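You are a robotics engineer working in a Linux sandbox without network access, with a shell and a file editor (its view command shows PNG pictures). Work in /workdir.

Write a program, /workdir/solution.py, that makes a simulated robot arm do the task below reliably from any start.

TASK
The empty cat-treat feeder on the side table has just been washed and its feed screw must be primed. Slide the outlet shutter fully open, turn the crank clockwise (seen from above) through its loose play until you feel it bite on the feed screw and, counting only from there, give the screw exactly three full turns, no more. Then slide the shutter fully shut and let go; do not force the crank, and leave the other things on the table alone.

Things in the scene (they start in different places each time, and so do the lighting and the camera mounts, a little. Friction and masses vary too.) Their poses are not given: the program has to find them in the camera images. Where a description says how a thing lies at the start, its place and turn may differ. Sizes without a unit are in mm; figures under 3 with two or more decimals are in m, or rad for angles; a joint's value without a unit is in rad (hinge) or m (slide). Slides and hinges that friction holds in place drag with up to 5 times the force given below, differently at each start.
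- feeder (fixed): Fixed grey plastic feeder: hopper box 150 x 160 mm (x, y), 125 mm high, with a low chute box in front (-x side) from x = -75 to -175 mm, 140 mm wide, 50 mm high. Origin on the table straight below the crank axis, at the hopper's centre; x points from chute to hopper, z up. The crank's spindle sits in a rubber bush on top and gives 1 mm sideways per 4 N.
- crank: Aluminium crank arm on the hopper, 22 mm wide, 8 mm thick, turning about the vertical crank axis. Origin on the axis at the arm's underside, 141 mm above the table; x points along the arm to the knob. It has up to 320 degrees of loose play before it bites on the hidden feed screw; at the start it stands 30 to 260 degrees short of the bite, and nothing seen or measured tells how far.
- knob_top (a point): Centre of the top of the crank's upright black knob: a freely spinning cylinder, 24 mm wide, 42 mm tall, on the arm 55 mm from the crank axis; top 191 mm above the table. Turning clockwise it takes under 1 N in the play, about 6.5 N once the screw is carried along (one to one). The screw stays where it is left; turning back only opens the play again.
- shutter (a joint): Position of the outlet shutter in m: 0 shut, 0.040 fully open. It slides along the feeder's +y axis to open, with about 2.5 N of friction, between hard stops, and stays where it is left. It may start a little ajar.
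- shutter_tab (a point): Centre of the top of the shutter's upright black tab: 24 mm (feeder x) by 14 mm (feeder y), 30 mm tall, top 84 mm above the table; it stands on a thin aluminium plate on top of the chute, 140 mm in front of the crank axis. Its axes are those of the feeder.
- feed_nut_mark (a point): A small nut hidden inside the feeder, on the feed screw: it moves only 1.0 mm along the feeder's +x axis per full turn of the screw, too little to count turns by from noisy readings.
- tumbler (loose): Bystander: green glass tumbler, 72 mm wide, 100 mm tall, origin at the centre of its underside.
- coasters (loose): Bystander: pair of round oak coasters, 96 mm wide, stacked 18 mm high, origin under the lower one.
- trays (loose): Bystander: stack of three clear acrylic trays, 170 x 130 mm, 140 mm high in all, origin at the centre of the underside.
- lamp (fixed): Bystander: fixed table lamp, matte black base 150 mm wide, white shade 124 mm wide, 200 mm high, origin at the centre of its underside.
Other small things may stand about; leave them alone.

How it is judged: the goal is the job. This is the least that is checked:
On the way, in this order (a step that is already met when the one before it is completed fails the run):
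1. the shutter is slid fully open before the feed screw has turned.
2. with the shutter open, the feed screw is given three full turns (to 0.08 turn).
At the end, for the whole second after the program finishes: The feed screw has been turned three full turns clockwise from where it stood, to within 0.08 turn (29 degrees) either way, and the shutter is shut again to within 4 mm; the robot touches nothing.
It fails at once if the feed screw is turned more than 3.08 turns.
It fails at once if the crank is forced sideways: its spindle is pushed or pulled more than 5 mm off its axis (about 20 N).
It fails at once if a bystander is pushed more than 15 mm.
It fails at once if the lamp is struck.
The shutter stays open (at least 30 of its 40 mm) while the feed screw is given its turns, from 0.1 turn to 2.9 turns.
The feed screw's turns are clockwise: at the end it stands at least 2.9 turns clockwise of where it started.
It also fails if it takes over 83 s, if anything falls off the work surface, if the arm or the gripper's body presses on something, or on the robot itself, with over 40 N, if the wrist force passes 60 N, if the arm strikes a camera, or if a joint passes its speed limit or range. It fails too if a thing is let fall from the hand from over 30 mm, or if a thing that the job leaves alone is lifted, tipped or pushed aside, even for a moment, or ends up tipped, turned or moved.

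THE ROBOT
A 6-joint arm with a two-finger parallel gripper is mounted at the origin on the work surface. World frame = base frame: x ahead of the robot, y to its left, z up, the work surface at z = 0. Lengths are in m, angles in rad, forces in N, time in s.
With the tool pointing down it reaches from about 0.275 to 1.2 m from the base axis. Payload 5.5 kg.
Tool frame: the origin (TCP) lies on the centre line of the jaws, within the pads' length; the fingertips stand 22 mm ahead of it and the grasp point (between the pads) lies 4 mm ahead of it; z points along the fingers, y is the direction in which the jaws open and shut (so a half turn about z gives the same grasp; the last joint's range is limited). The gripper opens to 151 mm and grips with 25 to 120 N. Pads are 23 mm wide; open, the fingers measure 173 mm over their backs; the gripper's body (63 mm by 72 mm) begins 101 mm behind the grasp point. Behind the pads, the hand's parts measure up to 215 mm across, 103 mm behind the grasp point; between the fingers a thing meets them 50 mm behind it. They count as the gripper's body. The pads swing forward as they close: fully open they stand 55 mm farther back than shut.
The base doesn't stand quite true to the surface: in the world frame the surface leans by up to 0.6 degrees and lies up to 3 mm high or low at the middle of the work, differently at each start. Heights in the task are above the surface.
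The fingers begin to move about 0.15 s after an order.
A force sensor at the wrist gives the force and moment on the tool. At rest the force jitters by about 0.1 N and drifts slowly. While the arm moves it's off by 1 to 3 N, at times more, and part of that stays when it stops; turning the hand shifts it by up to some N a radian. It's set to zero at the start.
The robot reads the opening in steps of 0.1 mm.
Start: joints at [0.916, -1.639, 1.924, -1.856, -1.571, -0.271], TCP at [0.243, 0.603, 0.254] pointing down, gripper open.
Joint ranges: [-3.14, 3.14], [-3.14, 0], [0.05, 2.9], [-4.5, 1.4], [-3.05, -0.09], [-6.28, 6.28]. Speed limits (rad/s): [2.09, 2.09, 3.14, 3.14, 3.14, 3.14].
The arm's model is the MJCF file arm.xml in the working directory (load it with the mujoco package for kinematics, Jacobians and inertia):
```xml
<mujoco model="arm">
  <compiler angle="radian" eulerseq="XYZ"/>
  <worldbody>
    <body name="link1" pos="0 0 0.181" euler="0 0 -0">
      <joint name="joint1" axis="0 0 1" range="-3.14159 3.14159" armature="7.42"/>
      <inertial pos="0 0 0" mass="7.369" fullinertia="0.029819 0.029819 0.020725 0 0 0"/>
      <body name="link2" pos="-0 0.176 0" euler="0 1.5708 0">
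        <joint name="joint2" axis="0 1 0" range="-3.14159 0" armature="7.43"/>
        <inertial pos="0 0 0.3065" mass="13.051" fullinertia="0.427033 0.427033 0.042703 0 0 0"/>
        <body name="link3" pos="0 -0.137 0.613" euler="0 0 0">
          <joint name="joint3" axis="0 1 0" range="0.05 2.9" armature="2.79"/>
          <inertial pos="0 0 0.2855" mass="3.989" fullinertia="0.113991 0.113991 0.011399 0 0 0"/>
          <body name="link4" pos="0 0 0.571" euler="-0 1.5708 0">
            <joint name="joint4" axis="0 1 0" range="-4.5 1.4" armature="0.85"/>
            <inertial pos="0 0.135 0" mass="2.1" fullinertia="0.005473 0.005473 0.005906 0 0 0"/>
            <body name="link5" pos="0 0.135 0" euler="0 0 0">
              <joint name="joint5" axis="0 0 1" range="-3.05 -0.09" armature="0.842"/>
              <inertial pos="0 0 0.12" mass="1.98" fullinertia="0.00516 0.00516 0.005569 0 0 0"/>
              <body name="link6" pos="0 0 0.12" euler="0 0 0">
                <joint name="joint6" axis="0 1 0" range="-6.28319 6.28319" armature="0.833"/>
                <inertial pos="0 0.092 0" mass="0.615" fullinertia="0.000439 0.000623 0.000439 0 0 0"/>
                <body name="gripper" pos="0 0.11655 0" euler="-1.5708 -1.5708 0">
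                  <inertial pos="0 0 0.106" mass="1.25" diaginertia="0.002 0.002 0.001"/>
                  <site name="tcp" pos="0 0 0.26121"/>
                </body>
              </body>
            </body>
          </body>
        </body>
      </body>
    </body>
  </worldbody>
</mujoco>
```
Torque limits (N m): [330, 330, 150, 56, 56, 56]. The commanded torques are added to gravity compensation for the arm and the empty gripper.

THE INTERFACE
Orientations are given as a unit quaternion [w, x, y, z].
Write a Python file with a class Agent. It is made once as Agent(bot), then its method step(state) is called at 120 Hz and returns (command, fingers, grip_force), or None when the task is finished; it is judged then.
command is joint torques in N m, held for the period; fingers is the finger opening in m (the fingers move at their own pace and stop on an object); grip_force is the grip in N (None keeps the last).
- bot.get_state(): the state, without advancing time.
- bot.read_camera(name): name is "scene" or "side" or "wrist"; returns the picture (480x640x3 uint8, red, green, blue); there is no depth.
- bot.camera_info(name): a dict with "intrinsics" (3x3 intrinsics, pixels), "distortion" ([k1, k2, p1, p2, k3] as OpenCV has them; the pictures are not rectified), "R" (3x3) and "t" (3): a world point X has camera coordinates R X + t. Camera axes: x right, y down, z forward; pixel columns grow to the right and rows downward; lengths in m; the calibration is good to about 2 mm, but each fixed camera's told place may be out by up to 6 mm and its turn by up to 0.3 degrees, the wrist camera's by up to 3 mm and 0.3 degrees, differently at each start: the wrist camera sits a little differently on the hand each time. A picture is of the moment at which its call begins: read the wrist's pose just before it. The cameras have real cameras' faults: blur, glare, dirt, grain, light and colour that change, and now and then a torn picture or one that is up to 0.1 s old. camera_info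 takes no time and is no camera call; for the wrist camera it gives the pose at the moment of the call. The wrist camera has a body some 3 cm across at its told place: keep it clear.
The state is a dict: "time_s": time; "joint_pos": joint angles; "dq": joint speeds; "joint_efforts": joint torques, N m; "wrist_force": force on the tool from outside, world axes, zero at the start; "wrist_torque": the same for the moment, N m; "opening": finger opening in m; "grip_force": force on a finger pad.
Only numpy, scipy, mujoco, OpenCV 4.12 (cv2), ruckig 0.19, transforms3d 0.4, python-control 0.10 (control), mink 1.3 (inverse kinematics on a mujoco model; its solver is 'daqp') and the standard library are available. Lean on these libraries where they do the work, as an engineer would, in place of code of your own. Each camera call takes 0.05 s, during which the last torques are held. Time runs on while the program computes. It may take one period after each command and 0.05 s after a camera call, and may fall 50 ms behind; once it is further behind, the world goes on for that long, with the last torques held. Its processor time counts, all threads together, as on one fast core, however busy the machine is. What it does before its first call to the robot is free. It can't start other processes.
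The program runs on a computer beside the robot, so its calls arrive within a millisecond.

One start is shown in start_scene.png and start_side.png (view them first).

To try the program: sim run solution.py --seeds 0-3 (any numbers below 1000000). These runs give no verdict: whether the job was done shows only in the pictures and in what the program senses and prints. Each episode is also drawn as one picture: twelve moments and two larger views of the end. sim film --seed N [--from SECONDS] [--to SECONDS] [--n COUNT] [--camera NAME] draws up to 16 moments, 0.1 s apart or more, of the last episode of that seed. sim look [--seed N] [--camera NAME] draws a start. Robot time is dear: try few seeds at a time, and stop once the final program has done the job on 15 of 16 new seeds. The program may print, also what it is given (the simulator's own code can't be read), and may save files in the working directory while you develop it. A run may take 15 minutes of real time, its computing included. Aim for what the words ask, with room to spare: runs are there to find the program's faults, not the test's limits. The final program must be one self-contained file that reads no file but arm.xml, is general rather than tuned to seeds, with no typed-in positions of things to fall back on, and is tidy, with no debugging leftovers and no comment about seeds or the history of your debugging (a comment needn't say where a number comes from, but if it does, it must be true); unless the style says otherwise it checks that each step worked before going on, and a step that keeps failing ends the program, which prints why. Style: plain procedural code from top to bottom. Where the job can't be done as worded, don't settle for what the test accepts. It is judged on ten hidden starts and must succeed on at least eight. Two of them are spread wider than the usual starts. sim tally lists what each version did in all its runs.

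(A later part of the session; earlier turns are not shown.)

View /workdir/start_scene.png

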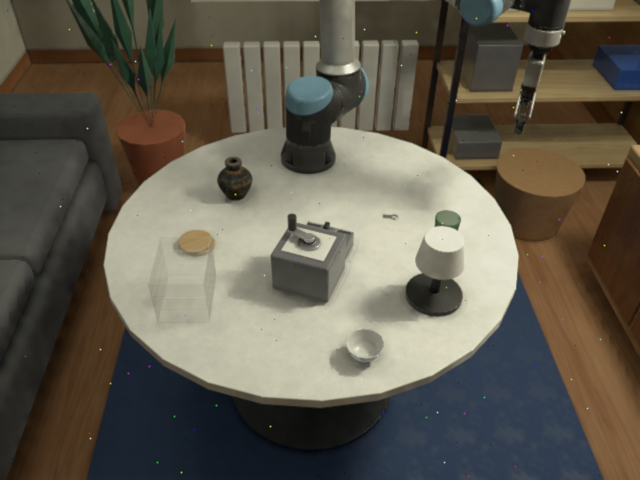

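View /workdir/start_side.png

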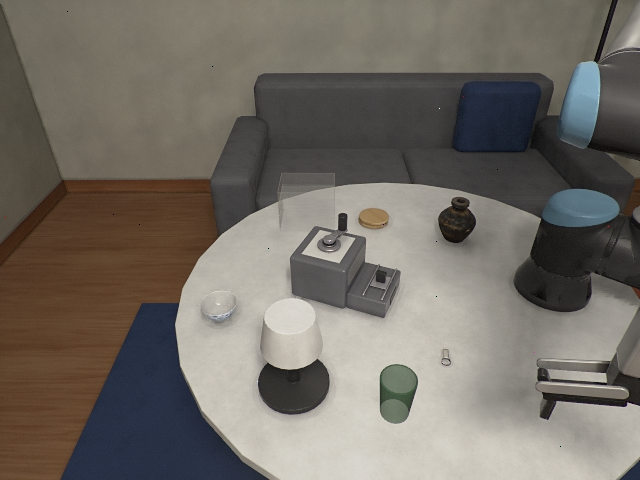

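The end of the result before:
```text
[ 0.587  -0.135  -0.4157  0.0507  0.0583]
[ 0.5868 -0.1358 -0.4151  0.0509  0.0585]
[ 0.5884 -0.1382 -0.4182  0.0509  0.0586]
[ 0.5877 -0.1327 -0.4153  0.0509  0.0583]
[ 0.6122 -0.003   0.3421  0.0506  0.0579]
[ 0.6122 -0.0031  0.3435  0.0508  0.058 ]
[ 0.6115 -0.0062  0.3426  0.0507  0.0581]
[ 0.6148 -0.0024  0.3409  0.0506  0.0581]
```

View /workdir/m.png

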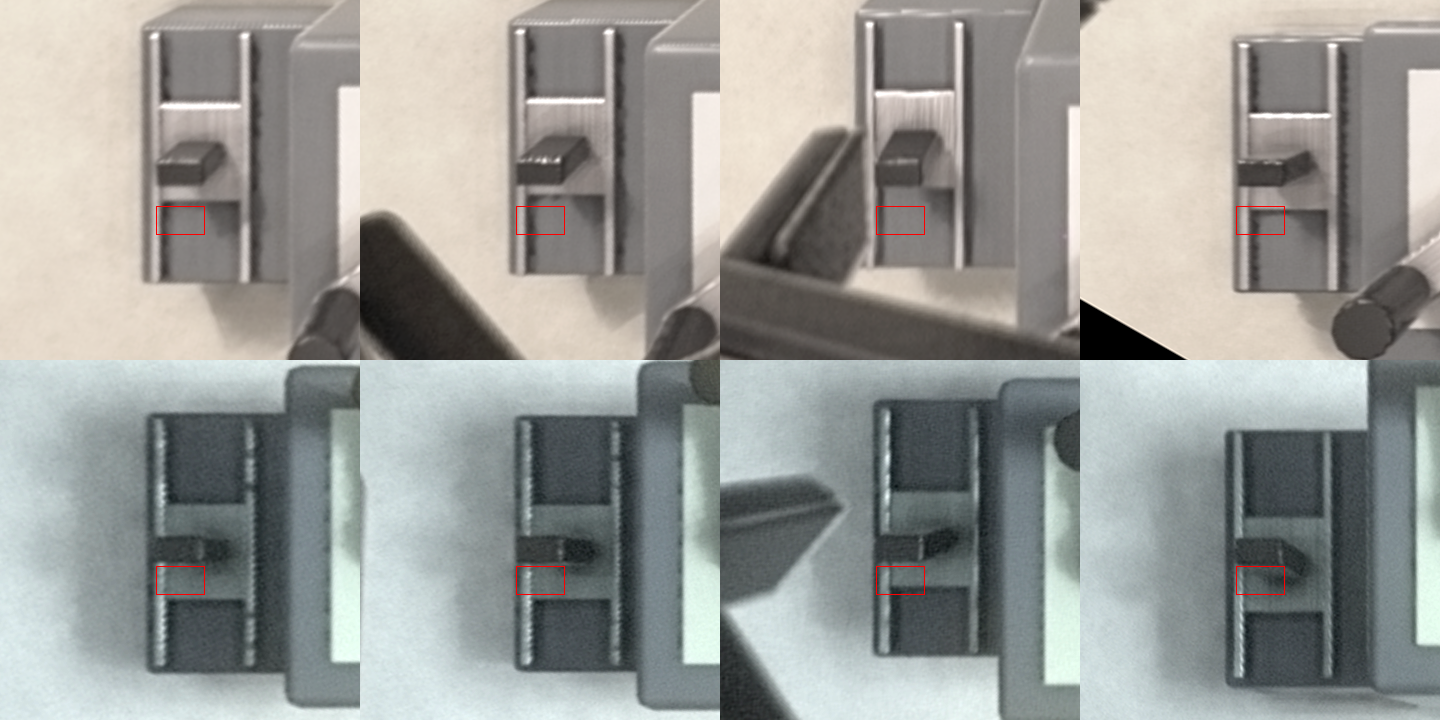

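```bash
cd /workdir; cat > solution.py <<'E'
"""Prime the cat-treat feeder: open the shutter, give the feed screw three turns, shut the shutter.

The feeder is found by the light plate on top of its hopper, roughly with the fixed cameras and
then closely with the wrist camera. The arm runs under Cartesian impedance control: stiff along
the way a part is meant to move and soft across it. Functions that take robot time are generators
that yield one command per control period; prime_feeder() is the whole job.
"""
from types import SimpleNamespace

import cv2
import mujoco
import numpy as np
from ruckig import InputParameter, Ruckig, Trajectory
from scipy.linalg import eigh
from scipy.ndimage import map_coordinates
from scipy.optimize import least_squares

# The feeder, in its own frame (m).
HOPPER_TOP = 0.125
PLATE_HALF = np.array([0.0507, 0.058])  # measured in wrist pictures
CHUTE_TOP, CHUTE_FRONT, CHUTE_HALF_WIDTH = 0.050, -0.175, 0.070
TAB_X, TAB_TOP, TAB_THICKNESS = -0.140, 0.084, 0.014
SHUTTER_TRAVEL = 0.040                  # the tab stands at y = 0 when shut
CRANK_RADIUS, KNOB_TOP, KNOB_WIDTH = 0.055, 0.191, 0.024
MAX_PLAY = np.radians(260)
SCREW_ANGLE = 3 * 2 * np.pi

# Heights of the TCP (m).
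SURVEY_Z, VIEW_Z, CLEAR_Z = 0.42, 0.29, 0.24
TAB_GRIP_Z, KNOB_GRIP_Z = TAB_TOP + 0.003, KNOB_TOP - 0.005

# Control.
STIFF, SOFT, TURN_STIFF = 3000.0, 300.0, 300.0  # N/m, N/m, N m/rad
FREE = (STIFF, STIFF, STIFF)
DAMPING_RATIO = 0.8
WIDE_OPEN, JAW_MARGIN, GRIP_FORCE = 0.150, 0.030, 40.0
TOUCH_FORCE, STOP_FORCE, CRANK_FORCE_LIMIT, MIN_BITE_FORCE = 8.0, 18.0, 16.0, 2.5
FEEL_RATE, TURN_RATE = 0.6, 1.1                 # rad/s of the crank
TRIES = 3

MODEL = mujoco.MjModel.from_xml_path("arm.xml")
DATA = mujoco.MjData(MODEL)
MODEL.opt.gravity[:] = 0  # the robot compensates gravity itself


class StepFailed(Exception):
    """A step did not work; the message says why."""


# ---------------------------------------------------------------- geometry

def wrap(angle):
    return (angle + np.pi) % (2 * np.pi) - np.pi


def heading(angle):
    """Horizontal unit vector(s) at the given angle(s)."""
    return np.stack([np.cos(angle), np.sin(angle), np.zeros_like(angle)], -1)


def yaw_matrix(angle):
    return cv2.Rodrigues(np.array([0.0, 0.0, angle]))[0]


def to_world(feeder, points):
    """World coordinates of points given in the frame of a feeder pose (x, y, yaw)."""
    return np.asarray(points) @ yaw_matrix(feeder[2]).T + [feeder[0], feeder[1], 0]


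def to_feeder(feeder, points):
    return (np.asarray(points) - [feeder[0], feeder[1], 0]) @ yaw_matrix(feeder[2])


def grid(xs, ys, z):
    """Points of a horizontal grid, indexed [y, x]."""
    x, y = np.meshgrid(xs, ys)
    return np.dstack([x, y, np.full(x.shape, z)])


def at_height(point, z):
    return np.array([point[0], point[1], z])


# ---------------------------------------------------------------- vision

def project(camera, points):
    """Pixel column and row of world points."""
    local = points @ camera["R"].T + camera["t"]
    x, y = local[..., 0] / local[..., 2], local[..., 1] / local[..., 2]
    k1, k2, p1, p2, k3 = camera["distortion"]
    r2 = x * x + y * y
    radial = 1 + r2 * (k1 + r2 * (k2 + r2 * k3))
    xd = x * radial + 2 * p1 * x * y + p2 * (r2 + 2 * x * x)
    yd = y * radial + 2 * p2 * x * y + p1 * (r2 + 2 * y * y)
    k = camera["intrinsics"]
    return k[0, 0] * xd + k[0, 2], k[1, 1] * yd + k[1, 2]


def make_view(camera, frames):
    """Merge three frames by their median, which drops a torn one, into log brightness."""
    a, b, c = (cv2.cvtColor(frame, cv2.COLOR_RGB2GRAY) for frame in frames)
    median = np.maximum(np.minimum(a, b), np.minimum(np.maximum(a, b), c))
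    smooth = cv2.GaussianBlur(median.astype(np.float32), (0, 0), 0.8)
    return SimpleNamespace(camera=camera, image=np.log(smooth + 8))


def brightness(view, points):
    """Log brightness at which a view shows world points."""
    column, row = project(view.camera, points)
    return map_coordinates(view.image, [row, column], order=1, mode="nearest")


def plate_outline():
    """Points along the edge of the plate and their outward normals, in the feeder's frame."""
    normals = np.repeat([[1, 0], [-1, 0], [0, 1], [0, -1]], 20, axis=0)
    along = np.tile(np.linspace(-0.9, 0.9, 20), 4)[:, None] * np.abs(normals[:, ::-1])
    points = (normals + along) * PLATE_HALF
    return np.c_[points, np.full(80, HOPPER_TOP)], np.c_[normals, np.zeros(80)]


def search_plate(views, centre, reach, cell, slack):
    """Likeliest plate poses near centre, best first, by matching edge directions from above.

    The views may disagree by up to slack. Yaw is found only to within a quarter turn.
    """
    steps = np.arange(-reach, reach, cell)
    plane = grid(centre[0] + steps, centre[1] + steps, HOPPER_TOP)
    fields = []
    for view in views:
        top = cv2.GaussianBlur(brightness(view, plane), (0, 0), 0.7)
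        slope = np.dstack(np.gradient(top)[::-1])
        fields.append(slope / (np.linalg.norm(slope, axis=2, keepdims=True) + 0.04))
    points, normals = plate_outline()
    half = int(np.linalg.norm(PLATE_HALF) / cell) + 1
    spread = np.ones((2 * round(slack / cell) + 1,) * 2, np.uint8)
    yaws = np.radians(np.arange(0, 180, 9))
    scores = []
    for yaw in yaws:
        turn = yaw_matrix(yaw)[:2].T
        cells = np.rint(points @ turn / cell).astype(int) + half
        template = np.zeros((2 * half + 1, 2 * half + 1, 2), np.float32)
        np.add.at(template, (cells[:, 1], cells[:, 0]), -normals @ turn / len(points))
        matches = [cv2.matchTemplate(field, template, cv2.TM_CCORR) for field in fields]
        scores.append(sum(cv2.dilate(match, spread) + 0.1 * match for match in matches))
    best, best_yaw = np.max(scores, axis=0), yaws[np.argmax(scores, axis=0)]
    poses = []
    for _ in range(TRIES):
        row, column = np.unravel_index(best.argmax(), best.shape)
        poses.append(np.r_[plane[row + half, column + half, :2], best_yaw[row, column]])
        cv2.circle(best, (int(column), int(row)), half, -1.0, cv2.FILLED)
    return poses


def fit_plate(view, feeder):
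    """Refine a feeder pose on the plate's edges; also returns the share of the edge that fits."""
    points, normals = plate_outline()
    for reach in (0.012, 0.005, 0.003):
        offsets = np.linspace(-reach, reach, 49)
        rays = to_world(feeder, points[:, None] + offsets[:, None] * normals[:, None])
        slope = np.gradient(np.exp(brightness(view, rays)), axis=1)
        edges = rays[np.arange(len(rays)), slope.argmin(axis=1)]
        fit = least_squares(lambda pose: np.sum((to_feeder(pose, edges) - points) * normals, 1),
                            feeder, loss="cauchy", f_scale=reach / 5, x_scale=[1, 1, 20])
        feeder = fit.x
    return feeder, np.mean(np.abs(fit.fun) < 0.0012)


def chute_contrast(view, feeder):
    """How much darker than the table around it the chute's top is, if the feeder stands so."""
    xs = np.linspace(CHUTE_FRONT + 0.01, -0.11, 10)
    ys = np.linspace(-1, 1, 20) * (CHUTE_HALF_WIDTH - 0.01)
    chute = np.median(brightness(view, to_world(feeder, grid(xs, ys, CHUTE_TOP))))
    beside = CHUTE_HALF_WIDTH + 0.03
    strips = (grid([CHUTE_FRONT - 0.015], ys, CHUTE_TOP),
              grid(xs, [beside], CHUTE_TOP), grid(xs, [-beside], CHUTE_TOP))
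    return np.mean([np.median(brightness(view, to_world(feeder, s))) for s in strips]) - chute


def find_feeder(view, near):
    """The feeder's pose in a wrist view of the whole of it, or None."""
    rough = search_plate([view], near, reach=0.16, cell=0.003, slack=0)[0]
    fits = [fit_plate(view, rough + [0, 0, turn]) for turn in (0, np.pi / 2)]
    pose, share = max(fits, key=lambda fit: fit[1])
    ends = [np.r_[pose[:2], wrap(pose[2] + turn)] for turn in (0, np.pi)]
    pose = max(ends, key=lambda end: chute_contrast(view, end))
    return pose if share > 0.55 and chute_contrast(view, pose) > 0.05 else None


def find_tab(sightings):
    """The shutter's position: where the tab's top is darker than what lies on both its sides."""
    positions = np.arange(-0.004, SHUTTER_TRAVEL + 0.004, 0.0005)
    xs = TAB_X + np.linspace(-0.009, 0.009, 10)
    score = np.zeros(len(positions))
    for view, feeder in sightings:
        def band(offsets):
            rows = [to_world(feeder, grid(xs, positions + dy, TAB_TOP)) for dy in offsets]
            return brightness(view, np.array(rows)).mean(axis=(0, 2))
        flank = TAB_THICKNESS / 2 + np.array([0.001, 0.003, 0.005])
        score += np.minimum(band(flank), band(-flank)) - band(np.linspace(-0.006, 0.006, 7))
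    return positions[score.argmax()], score.max() / len(sightings)


def find_knob(sightings):
    """The crank's angle in the feeder's frame: where the knob's top shows as a dark disc."""
    angles = np.radians(np.arange(360.0))
    centres = CRANK_RADIUS * heading(angles)[:, None] + [0, 0, KNOB_TOP]
    rim = KNOB_WIDTH / 2 * heading(np.radians(np.arange(0, 360, 15.0)))
    score = np.zeros(len(angles))
    for view, feeder in sightings:
        core, inside, outside = (brightness(view, to_world(feeder, centres + scale * rim))
                                 for scale in (0.4, 0.8, 1.25))
        darkness = np.median(core) - (core + inside).mean(axis=1) / 2
        score += np.tanh((outside - inside) / 0.2).mean(axis=1) + 0.5 * darkness
    return angles[score.argmax()], score.max() / len(sightings)


# ---------------------------------------------------------------- arm control

def sense(arm, state):
    """Take in a new state and work out the tool's pose and the arm's dynamics."""
    DATA.qpos[:], DATA.qvel[:] = state["joint_pos"], state["dq"]
    mujoco.mj_forward(MODEL, DATA)
    arm.state, arm.time = state, state["time_s"]
    arm.pos, arm.rot = DATA.site_xpos[0].copy(), DATA.site_xmat[0].reshape(3, 3).copy()
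    arm.jac, jac_dot, mass = np.zeros((6, 6)), np.zeros((6, 6)), np.zeros((6, 6))
    mujoco.mj_jacSite(MODEL, DATA, arm.jac[:3], arm.jac[3:], 0)
    mujoco.mj_jacDot(MODEL, DATA, jac_dot[:3], jac_dot[3:], arm.pos, MODEL.site_bodyid[0])
    for row, unit in zip(mass, np.eye(6)):
        mujoco.mj_mulM(MODEL, DATA, row, unit)
    inverse = np.linalg.inv(arm.jac)
    arm.inertia = inverse.T @ mass @ inverse
    arm.bias = DATA.qfrc_bias - mass @ inverse @ jac_dot @ DATA.qvel
    arm.force = state["wrist_force"] - arm.force_zero
    arm.smooth_force = arm.smooth_force + 0.2 * (arm.force - arm.smooth_force)


def servo(arm, twist=np.zeros(6), accel=np.zeros(6)):
    """The command that draws the downward tool to arm.goal and arm.yaw through a damped spring.

    arm.springs are the stiffnesses along the heading arm.spring_yaw, across it and upward.
    """
    axes = yaw_matrix(arm.spring_yaw)
    stiffness = TURN_STIFF * np.eye(6)
    stiffness[:3, :3] = axes @ np.diag(arm.springs) @ axes.T
    squared_rates, modes = eigh(stiffness, arm.inertia)
    shapes = arm.inertia @ modes
    damping = shapes * (2 * DAMPING_RATIO * np.sqrt(squared_rates)) @ shapes.T
    wanted = yaw_matrix(arm.yaw) @ np.diag([1.0, -1.0, -1.0])
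    error = np.r_[arm.goal - arm.pos, cv2.Rodrigues(wanted @ arm.rot.T)[0].ravel()]
    wrench = (stiffness @ error + damping @ (twist - arm.jac @ arm.state["dq"])
              + arm.inertia @ accel)
    return arm.jac.T @ wrench + arm.bias, arm.fingers, GRIP_FORCE


def profile(arm, start, end, speed, accel):
    """Position, speed and acceleration, period by period, of a jerk-limited rest-to-rest move."""
    plan = InputParameter(1)
    plan.current_position, plan.target_position = [start], [end]
    plan.max_velocity, plan.max_acceleration, plan.max_jerk = [speed], [accel], [6 * accel]
    path = Trajectory(1)
    Ruckig(1).calculate(plan, path)
    begun = arm.time
    while arm.time - begun < path.duration:
        yield np.ravel(path.at_time(arm.time - begun))
    yield end, 0.0, 0.0


def hold(arm, seconds):
    end = arm.time + seconds
    while arm.time < end:
        yield servo(arm)


def move(arm, goal, yaw=None, speed=0.4, accel=0.9, until=lambda: False):
    """Move in a straight line; returns True if until() cut the move short."""
    start, start_yaw = arm.goal, arm.yaw
    way = np.r_[goal - start, 0, 0, 0 if yaw is None else yaw - start_yaw]
    length = max(np.linalg.norm(way[:3]), 0.19 * abs(way[5]), 1e-6)
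    way /= length
    for s, ds, dds in profile(arm, 0.0, length, speed, accel):
        if until():
            return True
        arm.goal, arm.yaw = start + s * way[:3], start_yaw + s * way[5]
        yield servo(arm, ds * way, dds * way)
    return False


def set_springs(arm, springs, spring_yaw=0.0):
    """Change the stiffness, with the spring slack where the tool now stands."""
    arm.goal, arm.springs, arm.spring_yaw = arm.pos, springs, spring_yaw


def zero_force(arm):
    """Stand still and take the force sensor's reading as its zero."""
    yield from hold(arm, 0.15)
    readings = []
    for command in hold(arm, 0.2):
        readings.append(arm.state["wrist_force"])
        yield command
    arm.force_zero, arm.smooth_force = np.mean(readings, axis=0), np.zeros(3)


def look(arm, name):
    """Stand still and take a view. The arm coasts on zero torque while the camera is read."""
    yield from hold(arm, 0.3)
    yield np.zeros(6), arm.fingers, GRIP_FORCE
    camera = arm.bot.camera_info(name)
    return make_view(camera, [arm.bot.read_camera(name) for _ in range(3)])


def look_down(arm, point, yaw, back, z):
    """Take a wrist view from above a point, with the tool set back from it by back."""
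    yield from move(arm, at_height(point, z) - back * heading(yaw), yaw)
    return (yield from look(arm, "wrist"))


def grasp(arm, point, width):
    """Come down over an upright part and close on it softly; returns whether it is held."""
    arm.fingers = width + JAW_MARGIN
    yield from move(arm, at_height(point, CLEAR_Z))
    yield from move(arm, point + [0, 0, 0.045], speed=0.25)
    while abs(arm.state["opening"] - arm.fingers) > 0.003:
        yield servo(arm)
    yield from zero_force(arm)
    if (yield from move(arm, point, speed=0.06, accel=0.3,
                        until=lambda: np.linalg.norm(arm.smooth_force) > TOUCH_FORCE)):
        return False
    yield from zero_force(arm)
    set_springs(arm, (STIFF, SOFT, STIFF), arm.yaw)
    for arm.fingers, _, _ in profile(arm, arm.fingers, width - 0.008, 0.05, 0.5):
        yield servo(arm)
    yield from hold(arm, 0.45)
    return holding(arm, width)


def holding(arm, width):
    return abs(arm.state["opening"] - width) < 0.004 and arm.state["grip_force"] > 5


def let_go(arm, width):
    """Open the jaws and rise clear of the feeder."""
    set_springs(arm, FREE)
    arm.fingers = width + JAW_MARGIN
    for command in hold(arm, 2.0):
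        if arm.state["opening"] > arm.fingers - 0.004:
            break
        yield command
    else:
        raise StepFailed("the jaws did not open")
    yield from move(arm, at_height(arm.goal, CLEAR_Z), speed=0.25)


# ---------------------------------------------------------------- the steps of the job

def locate_feeder(arm):
    """The feeder's pose, from the fixed cameras and a wrist view from high above."""
    views = []
    for name in ("scene", "side"):
        views.append((yield from look(arm, name)))
    workspace_middle, workspace_reach = (0.7, 0.0), 0.52
    candidates = search_plate(views, workspace_middle, workspace_reach, cell=0.005, slack=0.01)
    yield from hold(arm, 0.1)
    yield from move(arm, at_height(arm.goal, VIEW_Z + 0.03))
    for candidate in candidates:
        view = yield from look_down(arm, candidate, arm.yaw, 0.0, SURVEY_Z)
        feeder = find_feeder(view, candidate)
        yield from hold(arm, 0.1)
        if feeder is not None:
            return feeder
    raise StepFailed("the feeder was not found")


def measure_feeder(arm, feeder):
    """The feeder's pose, the shutter's position and the crank's angle, from close above.

    The two views have the hand turned opposite ways, so the camera's mounting error cancels.
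    """
    for attempt in range(TRIES):
        arm.fingers = WIDE_OPEN
        opposite = feeder[2] + (np.pi if feeder[2] < arm.yaw else -np.pi)
        sightings, shares = [], []
        for yaw, x in ((opposite, -0.07), (feeder[2], 0.0)):
            view = yield from look_down(arm, to_world(feeder, [x, 0, 0]), yaw, 0.05,
                                        VIEW_Z + 0.02 * attempt)
            pose, share = fit_plate(view, feeder)
            sightings.append((view, pose))
            shares.append(share)
            yield servo(arm)
        shutter, tab_score = find_tab(sightings)
        crank, knob_score = find_knob(sightings)
        yield servo(arm)
        if min(shares) > 0.55 and tab_score > 0.05 and knob_score > 0.3:
            feeder = np.mean([pose for _, pose in sightings], axis=0)
            print(f"feeder at {feeder.round(4)}, shutter at {1000 * shutter:.1f} mm, "
                  f"crank at {np.degrees(crank):.0f} deg")
            return feeder, shutter, crank
    raise StepFailed("the plate, the tab and the knob could not all be made out")


def slide_shutter(arm, feeder, shutter, end):
    """Slide the shutter from where it stands against the hard stop at end."""
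    direction = np.sign(end - SHUTTER_TRAVEL / 2) * heading(feeder[2] + np.pi / 2)
    for attempt in range(TRIES):
        if attempt:
            feeder, shutter, _ = yield from measure_feeder(arm, feeder)
        tab = to_world(feeder, [TAB_X, shutter, TAB_GRIP_Z])
        stopped = False
        if (yield from grasp(arm, tab, TAB_THICKNESS)):
            set_springs(arm, (SOFT, STIFF, 2 * SOFT), feeder[2])
            beyond = arm.goal + (abs(end - shutter) + 0.02) * direction
            stopped = yield from move(arm, beyond, speed=0.03, accel=0.2,
                                      until=lambda: -arm.smooth_force @ direction > STOP_FORCE)
            yield from move(arm, arm.pos, speed=0.05, accel=0.5)
            yield from hold(arm, 0.15)
            stopped = stopped and holding(arm, TAB_THICKNESS)
            shutter = to_feeder(feeder, arm.pos)[1]
        yield from let_go(arm, TAB_THICKNESS)
        if stopped and abs(shutter - end) < 0.004:
            print(f"shutter against its stop at {1000 * shutter:.1f} mm")
            return shutter
        print(f"shutter not at its stop (at {1000 * shutter:.1f} mm)")
    raise StepFailed(f"the shutter could not be slid to {1000 * end:.0f} mm")


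def find_bite(record):
    """The crank angle at which the drag steps up for good, and the step's height, or None.

    record holds rows of crank angle and drag. A step is fitted to all of it and believed once
    the higher drag has lasted for 40 degrees.
    """
    angle, drag = np.array(record).T
    before = np.arange(1, len(drag))
    after = len(drag) - before
    sums = np.cumsum(drag)[:-1]
    step = (drag.sum() - sums) / after - sums / before
    best = np.argmax(step * np.sqrt(before * after))
    lasted = angle[best] - angle[-1] > np.radians(40)
    had_play = angle[0] - angle[best] > np.radians(10)
    return (angle[best], step[best]) if lasted and had_play and step[best] > MIN_BITE_FORCE else None


def crank_to(arm, crank, end, rate, until=lambda: False):
    """Lead the held knob round the axis to the angle end, recording the clockwise drag.

    Angles run on past a full turn and fall when turning clockwise. The hand is soft along the
    crank and upward, so the crank itself sets the true circle. If until() comes true, the
    crank is braked and its value is returned.
    """
    result = None
    for crank.lead, speed, accel in profile(arm, crank.lead, end, rate, 2.0):
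        offset = arm.pos - crank.axis
        crank.angle += wrap(np.arctan2(offset[1], offset[0]) - crank.angle)
        crank.record.append((crank.angle, arm.force @ heading(crank.angle + np.pi / 2)))
        if np.linalg.norm(arm.smooth_force[:2]) > CRANK_FORCE_LIMIT:
            raise StepFailed("the crank resists too much")
        if not holding(arm, KNOB_WIDTH):
            raise StepFailed("the knob slipped out of the jaws")
        result = until()
        if result:
            break
        radial, tangent = CRANK_RADIUS * heading(crank.lead + np.array([0, np.pi / 2]))
        arm.goal, arm.spring_yaw = crank.axis + radial, crank.lead
        yield servo(arm, np.r_[speed * tangent, 0, 0, 0],
                    np.r_[accel * tangent - speed ** 2 * radial, 0, 0, 0])
    return result


def turn_screw(arm, feeder, crank_angle):
    """Take the knob, feel for the bite and give the screw its three turns from there."""
    for attempt in range(TRIES):
        if attempt:
            yield from let_go(arm, KNOB_WIDTH)
            feeder, _, crank_angle = yield from measure_feeder(arm, feeder)
        knob = to_world(feeder, at_height(CRANK_RADIUS * heading(crank_angle), KNOB_GRIP_Z))
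        if (yield from grasp(arm, knob, KNOB_WIDTH)):
            break
        print("the knob was missed")
    else:
        raise StepFailed("the knob could not be grasped")

    axis = at_height(feeder, arm.pos[2])
    start = np.arctan2(arm.pos[1] - axis[1], arm.pos[0] - axis[0])
    crank = SimpleNamespace(axis=axis, lead=start, angle=start, record=[])
    set_springs(arm, (SOFT, STIFF, 2 * SOFT), start)
    felt = yield from crank_to(arm, crank, start - MAX_PLAY - np.radians(70), FEEL_RATE,
                               until=lambda: len(crank.record) > 60 and find_bite(crank.record))
    if not felt:
        raise StepFailed("the crank did not bite")
    bite, drag = felt
    print(f"bite after {np.degrees(start - bite):.0f} deg of play, drag up by {drag:.1f} N")

    crank.record = []
    yield from crank_to(arm, crank, bite - SCREW_ANGLE - drag / STIFF / CRANK_RADIUS, TURN_RATE)
    turns = (bite - crank.angle) / (2 * np.pi)
    print(f"screw given {turns:.3f} turns at {np.mean(crank.record, axis=0)[1]:.1f} N")
    if abs(bite - crank.angle - SCREW_ANGLE) > np.radians(10):
        raise StepFailed("the crank did not follow the hand")
    yield from crank_to(arm, crank, crank.angle + np.radians(8), FEEL_RATE)  # unload the spindle
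    yield from let_go(arm, KNOB_WIDTH)


def prime_feeder(arm):
    """The whole job."""
    arm.goal, arm.yaw = arm.pos, np.arctan2(arm.rot[1, 0], arm.rot[0, 0])
    try:
        feeder = yield from locate_feeder(arm)
        feeder, shutter, crank_angle = yield from measure_feeder(arm, feeder)
        shutter = yield from slide_shutter(arm, feeder, shutter, SHUTTER_TRAVEL)
        yield from turn_screw(arm, feeder, crank_angle)
        yield from slide_shutter(arm, feeder, shutter, 0.0)
        print(f"done after {arm.time:.1f} s")
    except StepFailed as reason:
        print(f"giving up: {reason}")
        set_springs(arm, FREE)
        arm.fingers = max(arm.fingers, KNOB_WIDTH + JAW_MARGIN)
        yield from hold(arm, 1.0)
        yield from move(arm, at_height(arm.goal, max(arm.goal[2], CLEAR_Z)), speed=0.25)
    yield from hold(arm, 0.3)


class Agent:
    def __init__(self, bot):
        self.arm = SimpleNamespace(bot=bot, fingers=WIDE_OPEN, springs=FREE, spring_yaw=0.0,
                                   force_zero=np.zeros(3), smooth_force=np.zeros(3))
        self.job = prime_feeder(self.arm)

    def step(self, state):
        sense(self.arm, state)
        return next(self.job, None)
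E
cat > dev/off.py <<'E'
import sys,time; sys.path.insert(0,'.')
from solution import *
import pickle,glob
np.set_printoptions(precision=4,suppress=True,linewidth=200)
T=[]
for f in sorted(glob.glob('dev/f_*')):
    sh=pickle.load(open(f,'rb'))
    vs=[make_view(sh[i][1],[s[2] for s in sh[i::2]]) for i in (0,1)]
    t=time.process_time();c=search_plate(vs,(.7,0),.52,.005,.01);t=time.process_time()-t
    print(f,c[0],[search_plate([v],(.7,0),.52,.005,.01)[0] for v in vs],round(t,2))
    im=sh[0][2][...,::-1].copy()
    for u,v in zip(*project(sh[0][1],to_world(c[0],plate_outline()[0]))): im[int(v+.5),int(u+.5)]=(0,0,255)
    T.append(im[130:380,150:500])
cv2.imwrite('m.png',np.vstack([np.hstack(T[i:i+4]) for i in range(0,16,4)]))
for f,n in zip(sorted(glob.glob('dev/d_*')),([.59,-.137],[.613,0])):
    sh,l=pickle.load(open(f,'rb'))
    for s in sh[4:]:
        v=make_view(s[1],[s[2]]*3);t=time.process_time();p=find_feeder(v,n);t=time.process_time()-t
        print(p,t, p is not None and (fit_plate(v,p)[1],[chute_contrast(v,p+[0,0,k*np.pi]) for k in (0,1)],find_tab([(v,p)]),find_knob([(v,p)])))
E
python3 dev/off.py
```

View /workdir/m.png

```text
dev/f_00_3427.pk [ 0.64 -0.01  0.  ] [array([ 0.64 , -0.005,  0.   ]), array([ 0.64, -0.01,  0.  ])] 0.13
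dev/f_01_3428.pk [0.675 0.06  0.   ] [array([0.67, 0.05, 0.  ]), array([0.675, 0.06 , 0.   ])] 0.12
dev/f_02_3424.pk [ 0.57   -0.12    2.3562] [array([ 0.565 , -0.125 ,  2.3562]), array([ 0.57  , -0.12  ,  2.3562])] 0.11
dev/f_03_3426.pk [0.595  0.05   2.5133] [array([0.585 , 0.05  , 2.5133]), array([0.605 , 0.05  , 2.5133])] 0.12
dev/f_04_4640.pk [ 0.63   -0.085   2.8274] [array([ 0.63  , -0.085 ,  2.8274]), array([ 0.63  , -0.085 ,  2.8274])] 0.12
dev/f_05_4645.pk [0.565  0.09   0.4712] [array([0.575 , 0.095 , 0.4712]), array([0.56  , 0.085 , 0.4712])] 0.12
dev/f_06_4642.pk [0.535  0.12   2.8274] [array([0.525 , 0.125 , 2.8274]), array([0.545 , 0.115 , 2.8274])] 0.12
dev/f_07_4649.pk [ 0.605  -0.005   0.3142] [array([ 0.6   , -0.01  ,  0.3142]), array([0.605 , 0.    , 0.3142])] 0.11
dev/f_08_5828.pk [0.58   0.05   2.9845] [array([0.58  , 0.05  , 2.9845]), array([0.58 , 0.045, 0.   ])] 0.12
dev/f_09_5859.pk [ 0.675  -0.035   2.3562] [array([ 0.665 , -0.035 ,  2.3562]), array([ 0.68  , -0.03  ,  2.3562])] 0.12
dev/f_10_5862.pk [0.635  0.15   2.6704] [array([0.635 , 0.15  , 2.6704]), array([0.63  , 0.15  , 2.6704])] 0.12
dev/f_11_5865.pk [0.645  0.13   2.9845] [array([0.645 , 0.13  , 2.9845]), array([0.64 , 0.125, 0.   ])] 0.12
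dev/f_12_6969.pk [0.69   0.08   0.3142] [array([0.69  , 0.08  , 0.3142]), array([0.695 , 0.075 , 0.3142])] 0.11
dev/f_13_7075.pk [0.555  0.02   2.3562] [array([0.555 , 0.02  , 2.3562]), array([0.55  , 0.025 , 2.3562])] 0.12
dev/f_14_7078.pk [0.645  0.005  2.6704] [array([0.645 , 0.015 , 2.6704]), array([ 0.645 , -0.01  ,  2.6704])] 0.11
dev/f_15_7081.pk [0.595  0.055  0.1571] [array([0.595 , 0.06  , 0.1571]), array([0.595 , 0.055 , 0.1571])] 0.12
[ 0.5871 -0.1349 -0.4153] 0.04368072699999992 (np.float64(0.925), [np.float32(0.5015311), np.float32(0.060801506)], (np.float64(0.0025000000000000005), np.float64(0.27026939392089844)), (np.float64(3.8048177693476384), np.float64(0.9898791313171387)))
[ 0.5868 -0.1357 -0.416 ] 0.04752088299999979 (np.float64(0.925), [np.float32(0.54728127), np.float32(0.07034397)], (np.float64(0.0025000000000000005), np.float64(0.2873387336730957)), (np.float64(4.171336912266447), np.float64(0.797351598739624)))
[ 0.5885 -0.1381  2.7202] 0.04698190199999974 (np.float64(0.8875), [np.float32(0.063752174), np.float32(-0.024549007)], (np.float64(0.036000000000000004), np.float64(0.020070552825927734)), (np.float64(0.08726646259971647), np.float64(0.9363483786582947)))
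[ 0.5878 -0.1326 -0.4138] 0.04286243600000006 (np.float64(0.9125), [np.float32(0.5293617), np.float32(0.08360863)], (np.float64(0.004), np.float64(0.5563325881958008)), (np.float64(3.822271061867582), np.float64(1.213491678237915)))
[ 0.6122 -0.0029  0.3414] 0.041750283999999915 (np.float64(0.925), [np.float32(0.85317993), np.float32(-0.11450243)], (np.float64(-0.004), np.float64(0.3116128444671631)), (np.float64(1.7453292519943295), np.float64(1.0793976783752441)))
[ 0.6122 -0.003   0.3411] 0.03823096899999978 (np.float64(0.9625), [np.float32(0.8790736), np.float32(-0.095984936)], (np.float64(-0.004), np.float64(0.3105735778808594)), (np.float64(1.7453292519943295), np.float64(1.0324599742889404)))
[ 0.6115 -0.0061  0.3426] 0.03649217599999943 (np.float64(0.9), [np.float32(0.850142), np.float32(-0.087166786)], (np.float64(-0.003), np.float64(0.3469722270965576)), (np.float64(1.7453292519943295), np.float64(1.2301609516143799)))
[ 0.6148 -0.0025  0.3415] 0.037214227000000655 (np.float64(0.9375), [np.float32(0.85811186), np.float32(-0.13293743)], (np.float64(-0.004), np.float64(0.10927200317382812)), (np.float64(1.7453292519943295), np.float64(1.0690386295318604)))
```

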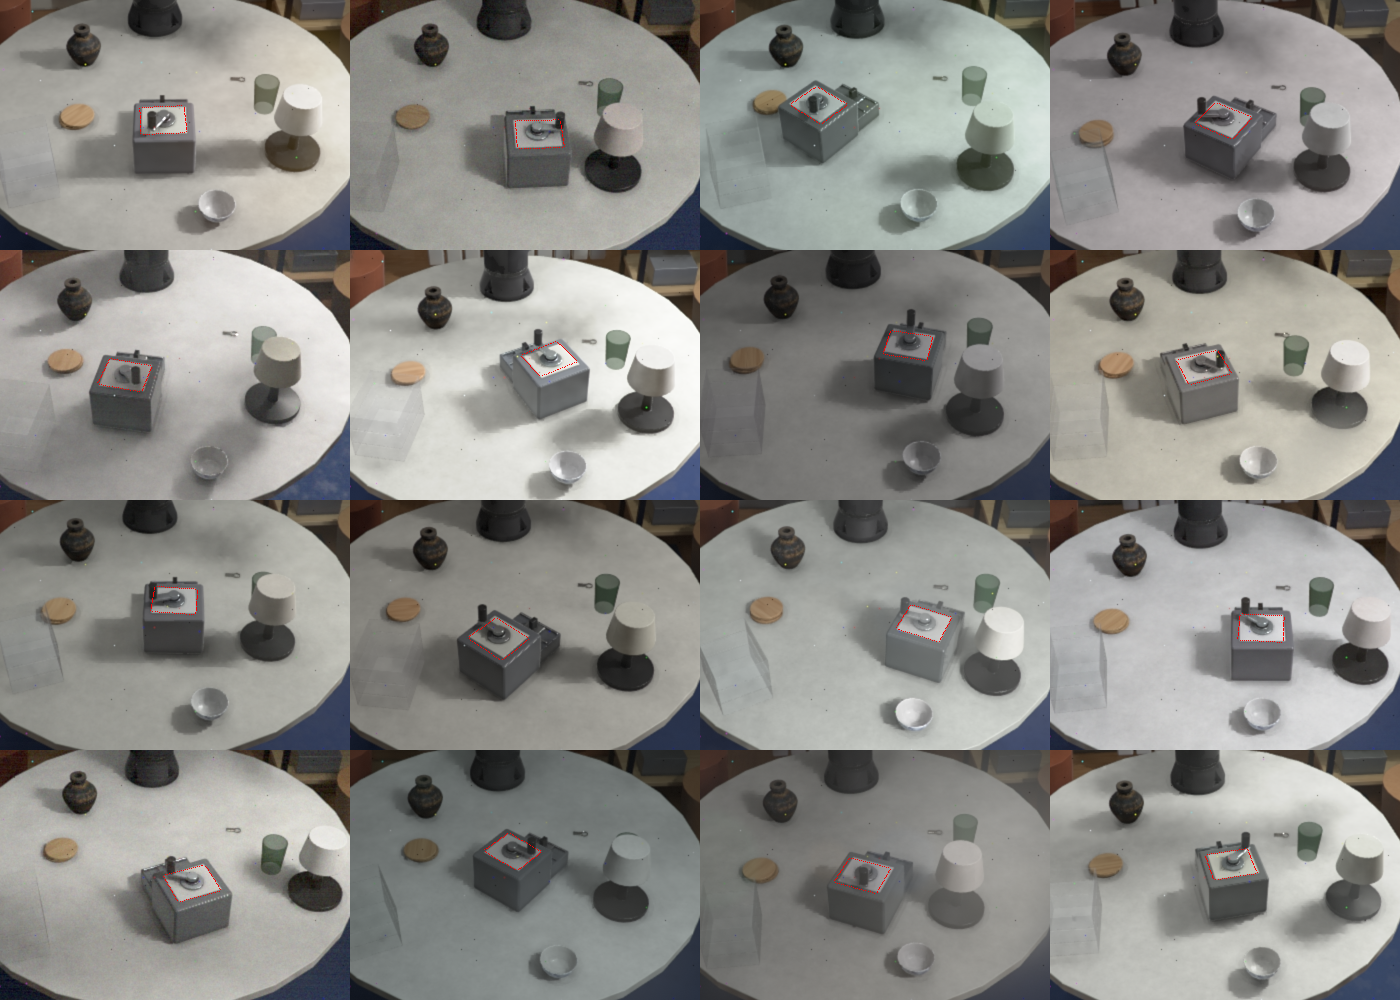

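```bash
cd /workdir; python3 - <<'E'
s=open('solution.py').read()
s=s.replace("np.arange(-0.004, SHUTTER_TRAVEL + 0.004, 0.0005)","np.arange(-0.025, SHUTTER_TRAVEL + 0.004, 0.0005)")
s=s.replace('''def profile(arm, start, end, speed, accel):
    """Position, speed and acceleration, period by period, of a jerk-limited rest-to-rest move."""''','''def profile(arm, start, end, speed, accel, start_speed=0.0):
    """Position, speed and acceleration, period by period, of a jerk-limited move to rest."""''')
s=s.replace("plan.current_position, plan.target_position = [start], [end]","plan.current_position, plan.current_velocity = [start], [start_speed]\n    plan.target_position = [end]")
s=s.replace('''If until() comes true, the
    crank is braked and its value is returned.''','''As soon as until() gives a
    result it is returned, with the crank still moving.''')
s=s.replace("for crank.lead, speed, accel in profile(arm, crank.lead, end, rate, 2.0):","for crank.lead, crank.speed, accel in profile(arm, crank.lead, end, rate, 2.0, crank.speed):")
s=s.replace("np.r_[speed * tangent","np.r_[crank.speed * tangent").replace("- speed ** 2 * radial","- crank.speed ** 2 * radial")
s=s.replace("lead=start, angle=start,","lead=start, speed=0.0, angle=start,")
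open('solution.py','w').write(s)
E
cat > dev/tail.py <<'E'

import pickle,os
_V=[];_L=[];_mv=make_view;_A=Agent
def make_view(c,fr):
    _V.append((c,fr)); return _mv(c,fr)
class Agent(_A):
    def step(s,st):
        r=_A.step(s,st);a=s.arm
        if r is not None: _L.append(np.r_[a.time,a.pos,a.goal,a.force,st['opening'],a.fingers,st['grip_force'],np.linalg.solve(a.jac.T,r[0])[:3],a.spring_yaw,a.yaw,st['wrist_torque']])
        else: pickle.dump((_V,np.array(_L)),open('dev/r_%.3f_%.3f.pk'%tuple(_V[0][0]['t'][:2]),'wb')); print('file r_%.3f_%.3f'%tuple(_V[0][0]['t'][:2]))
        return r
E
cat > dev/plot.py <<'E'
import sys,pickle,numpy as np,cv2,matplotlib; matplotlib.use('Agg'); import matplotlib.pyplot as P
V,l=pickle.load(open(sys.argv[1],'rb'));t=l[:,0]
_,a=P.subplots(5,figsize=(18,14),sharex=True)
a[0].plot(t,l[:,1:4]);a[1].plot(t,1000*(l[:,4:7]-l[:,1:4]));a[2].plot(t,l[:,7:10],lw=.6)
c,s=np.cos(l[:,16]),np.sin(l[:,16])
a[3].plot(t,-np.convolve(-s*l[:,13]+c*l[:,14],np.ones(12)/12,'same'),t,-s*l[:,7]+c*l[:,8],t,c*l[:,7]+s*l[:,8],lw=.6);a[3].set_ylim(-22,22)
a[4].plot(t,l[:,10:12]*1000,t,l[:,12])
for x in a:x.grid()
P.tight_layout();P.savefig('p.png')
cv2.imwrite('m.png',np.hstack([v[1][0][...,::-1] for v in V[2:5]]))
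E
sed 's/abs(shutter - end) < 0.004/abs(shutter - end) < 0.025/; s/abs(end - shutter) + 0.02)/abs(end - shutter) + 0.04)/' solution.py | cat - dev/tail.py > dev/run.py; sim run dev/run.py --seeds 1
```

```text
seed 1: ran (57.39 s, 0.07 s of it while the program computed)
  peaks (forces smoothed over 0.04 s; joint_speed as a share of its limit): {'wrist_N': 20.44, 'joint_speed': 0.67}
  printed:
    feeder at [ 0.6147 -0.0045  0.3412], shutter at -5.5 mm, crank at 102 deg
    shutter against its stop at 35.2 mm
    bite after 138 deg of play, drag up by 6.3 N
    screw given 2.999 turns at 6.9 N
    shutter against its stop at -4.9 mm
    done after 55.8 s
    file r_-0.075_-0.298
seed 1 drawn, picture: /workdir/pics/film_20_1.png
1 run
```

```bash
cd /workdir; python3 dev/plot.py dev/r_-0.075_-0.298.pk
```

View /workdir/p.png

View /workdir/m.png

View /workdir/pics/film_20_1.png

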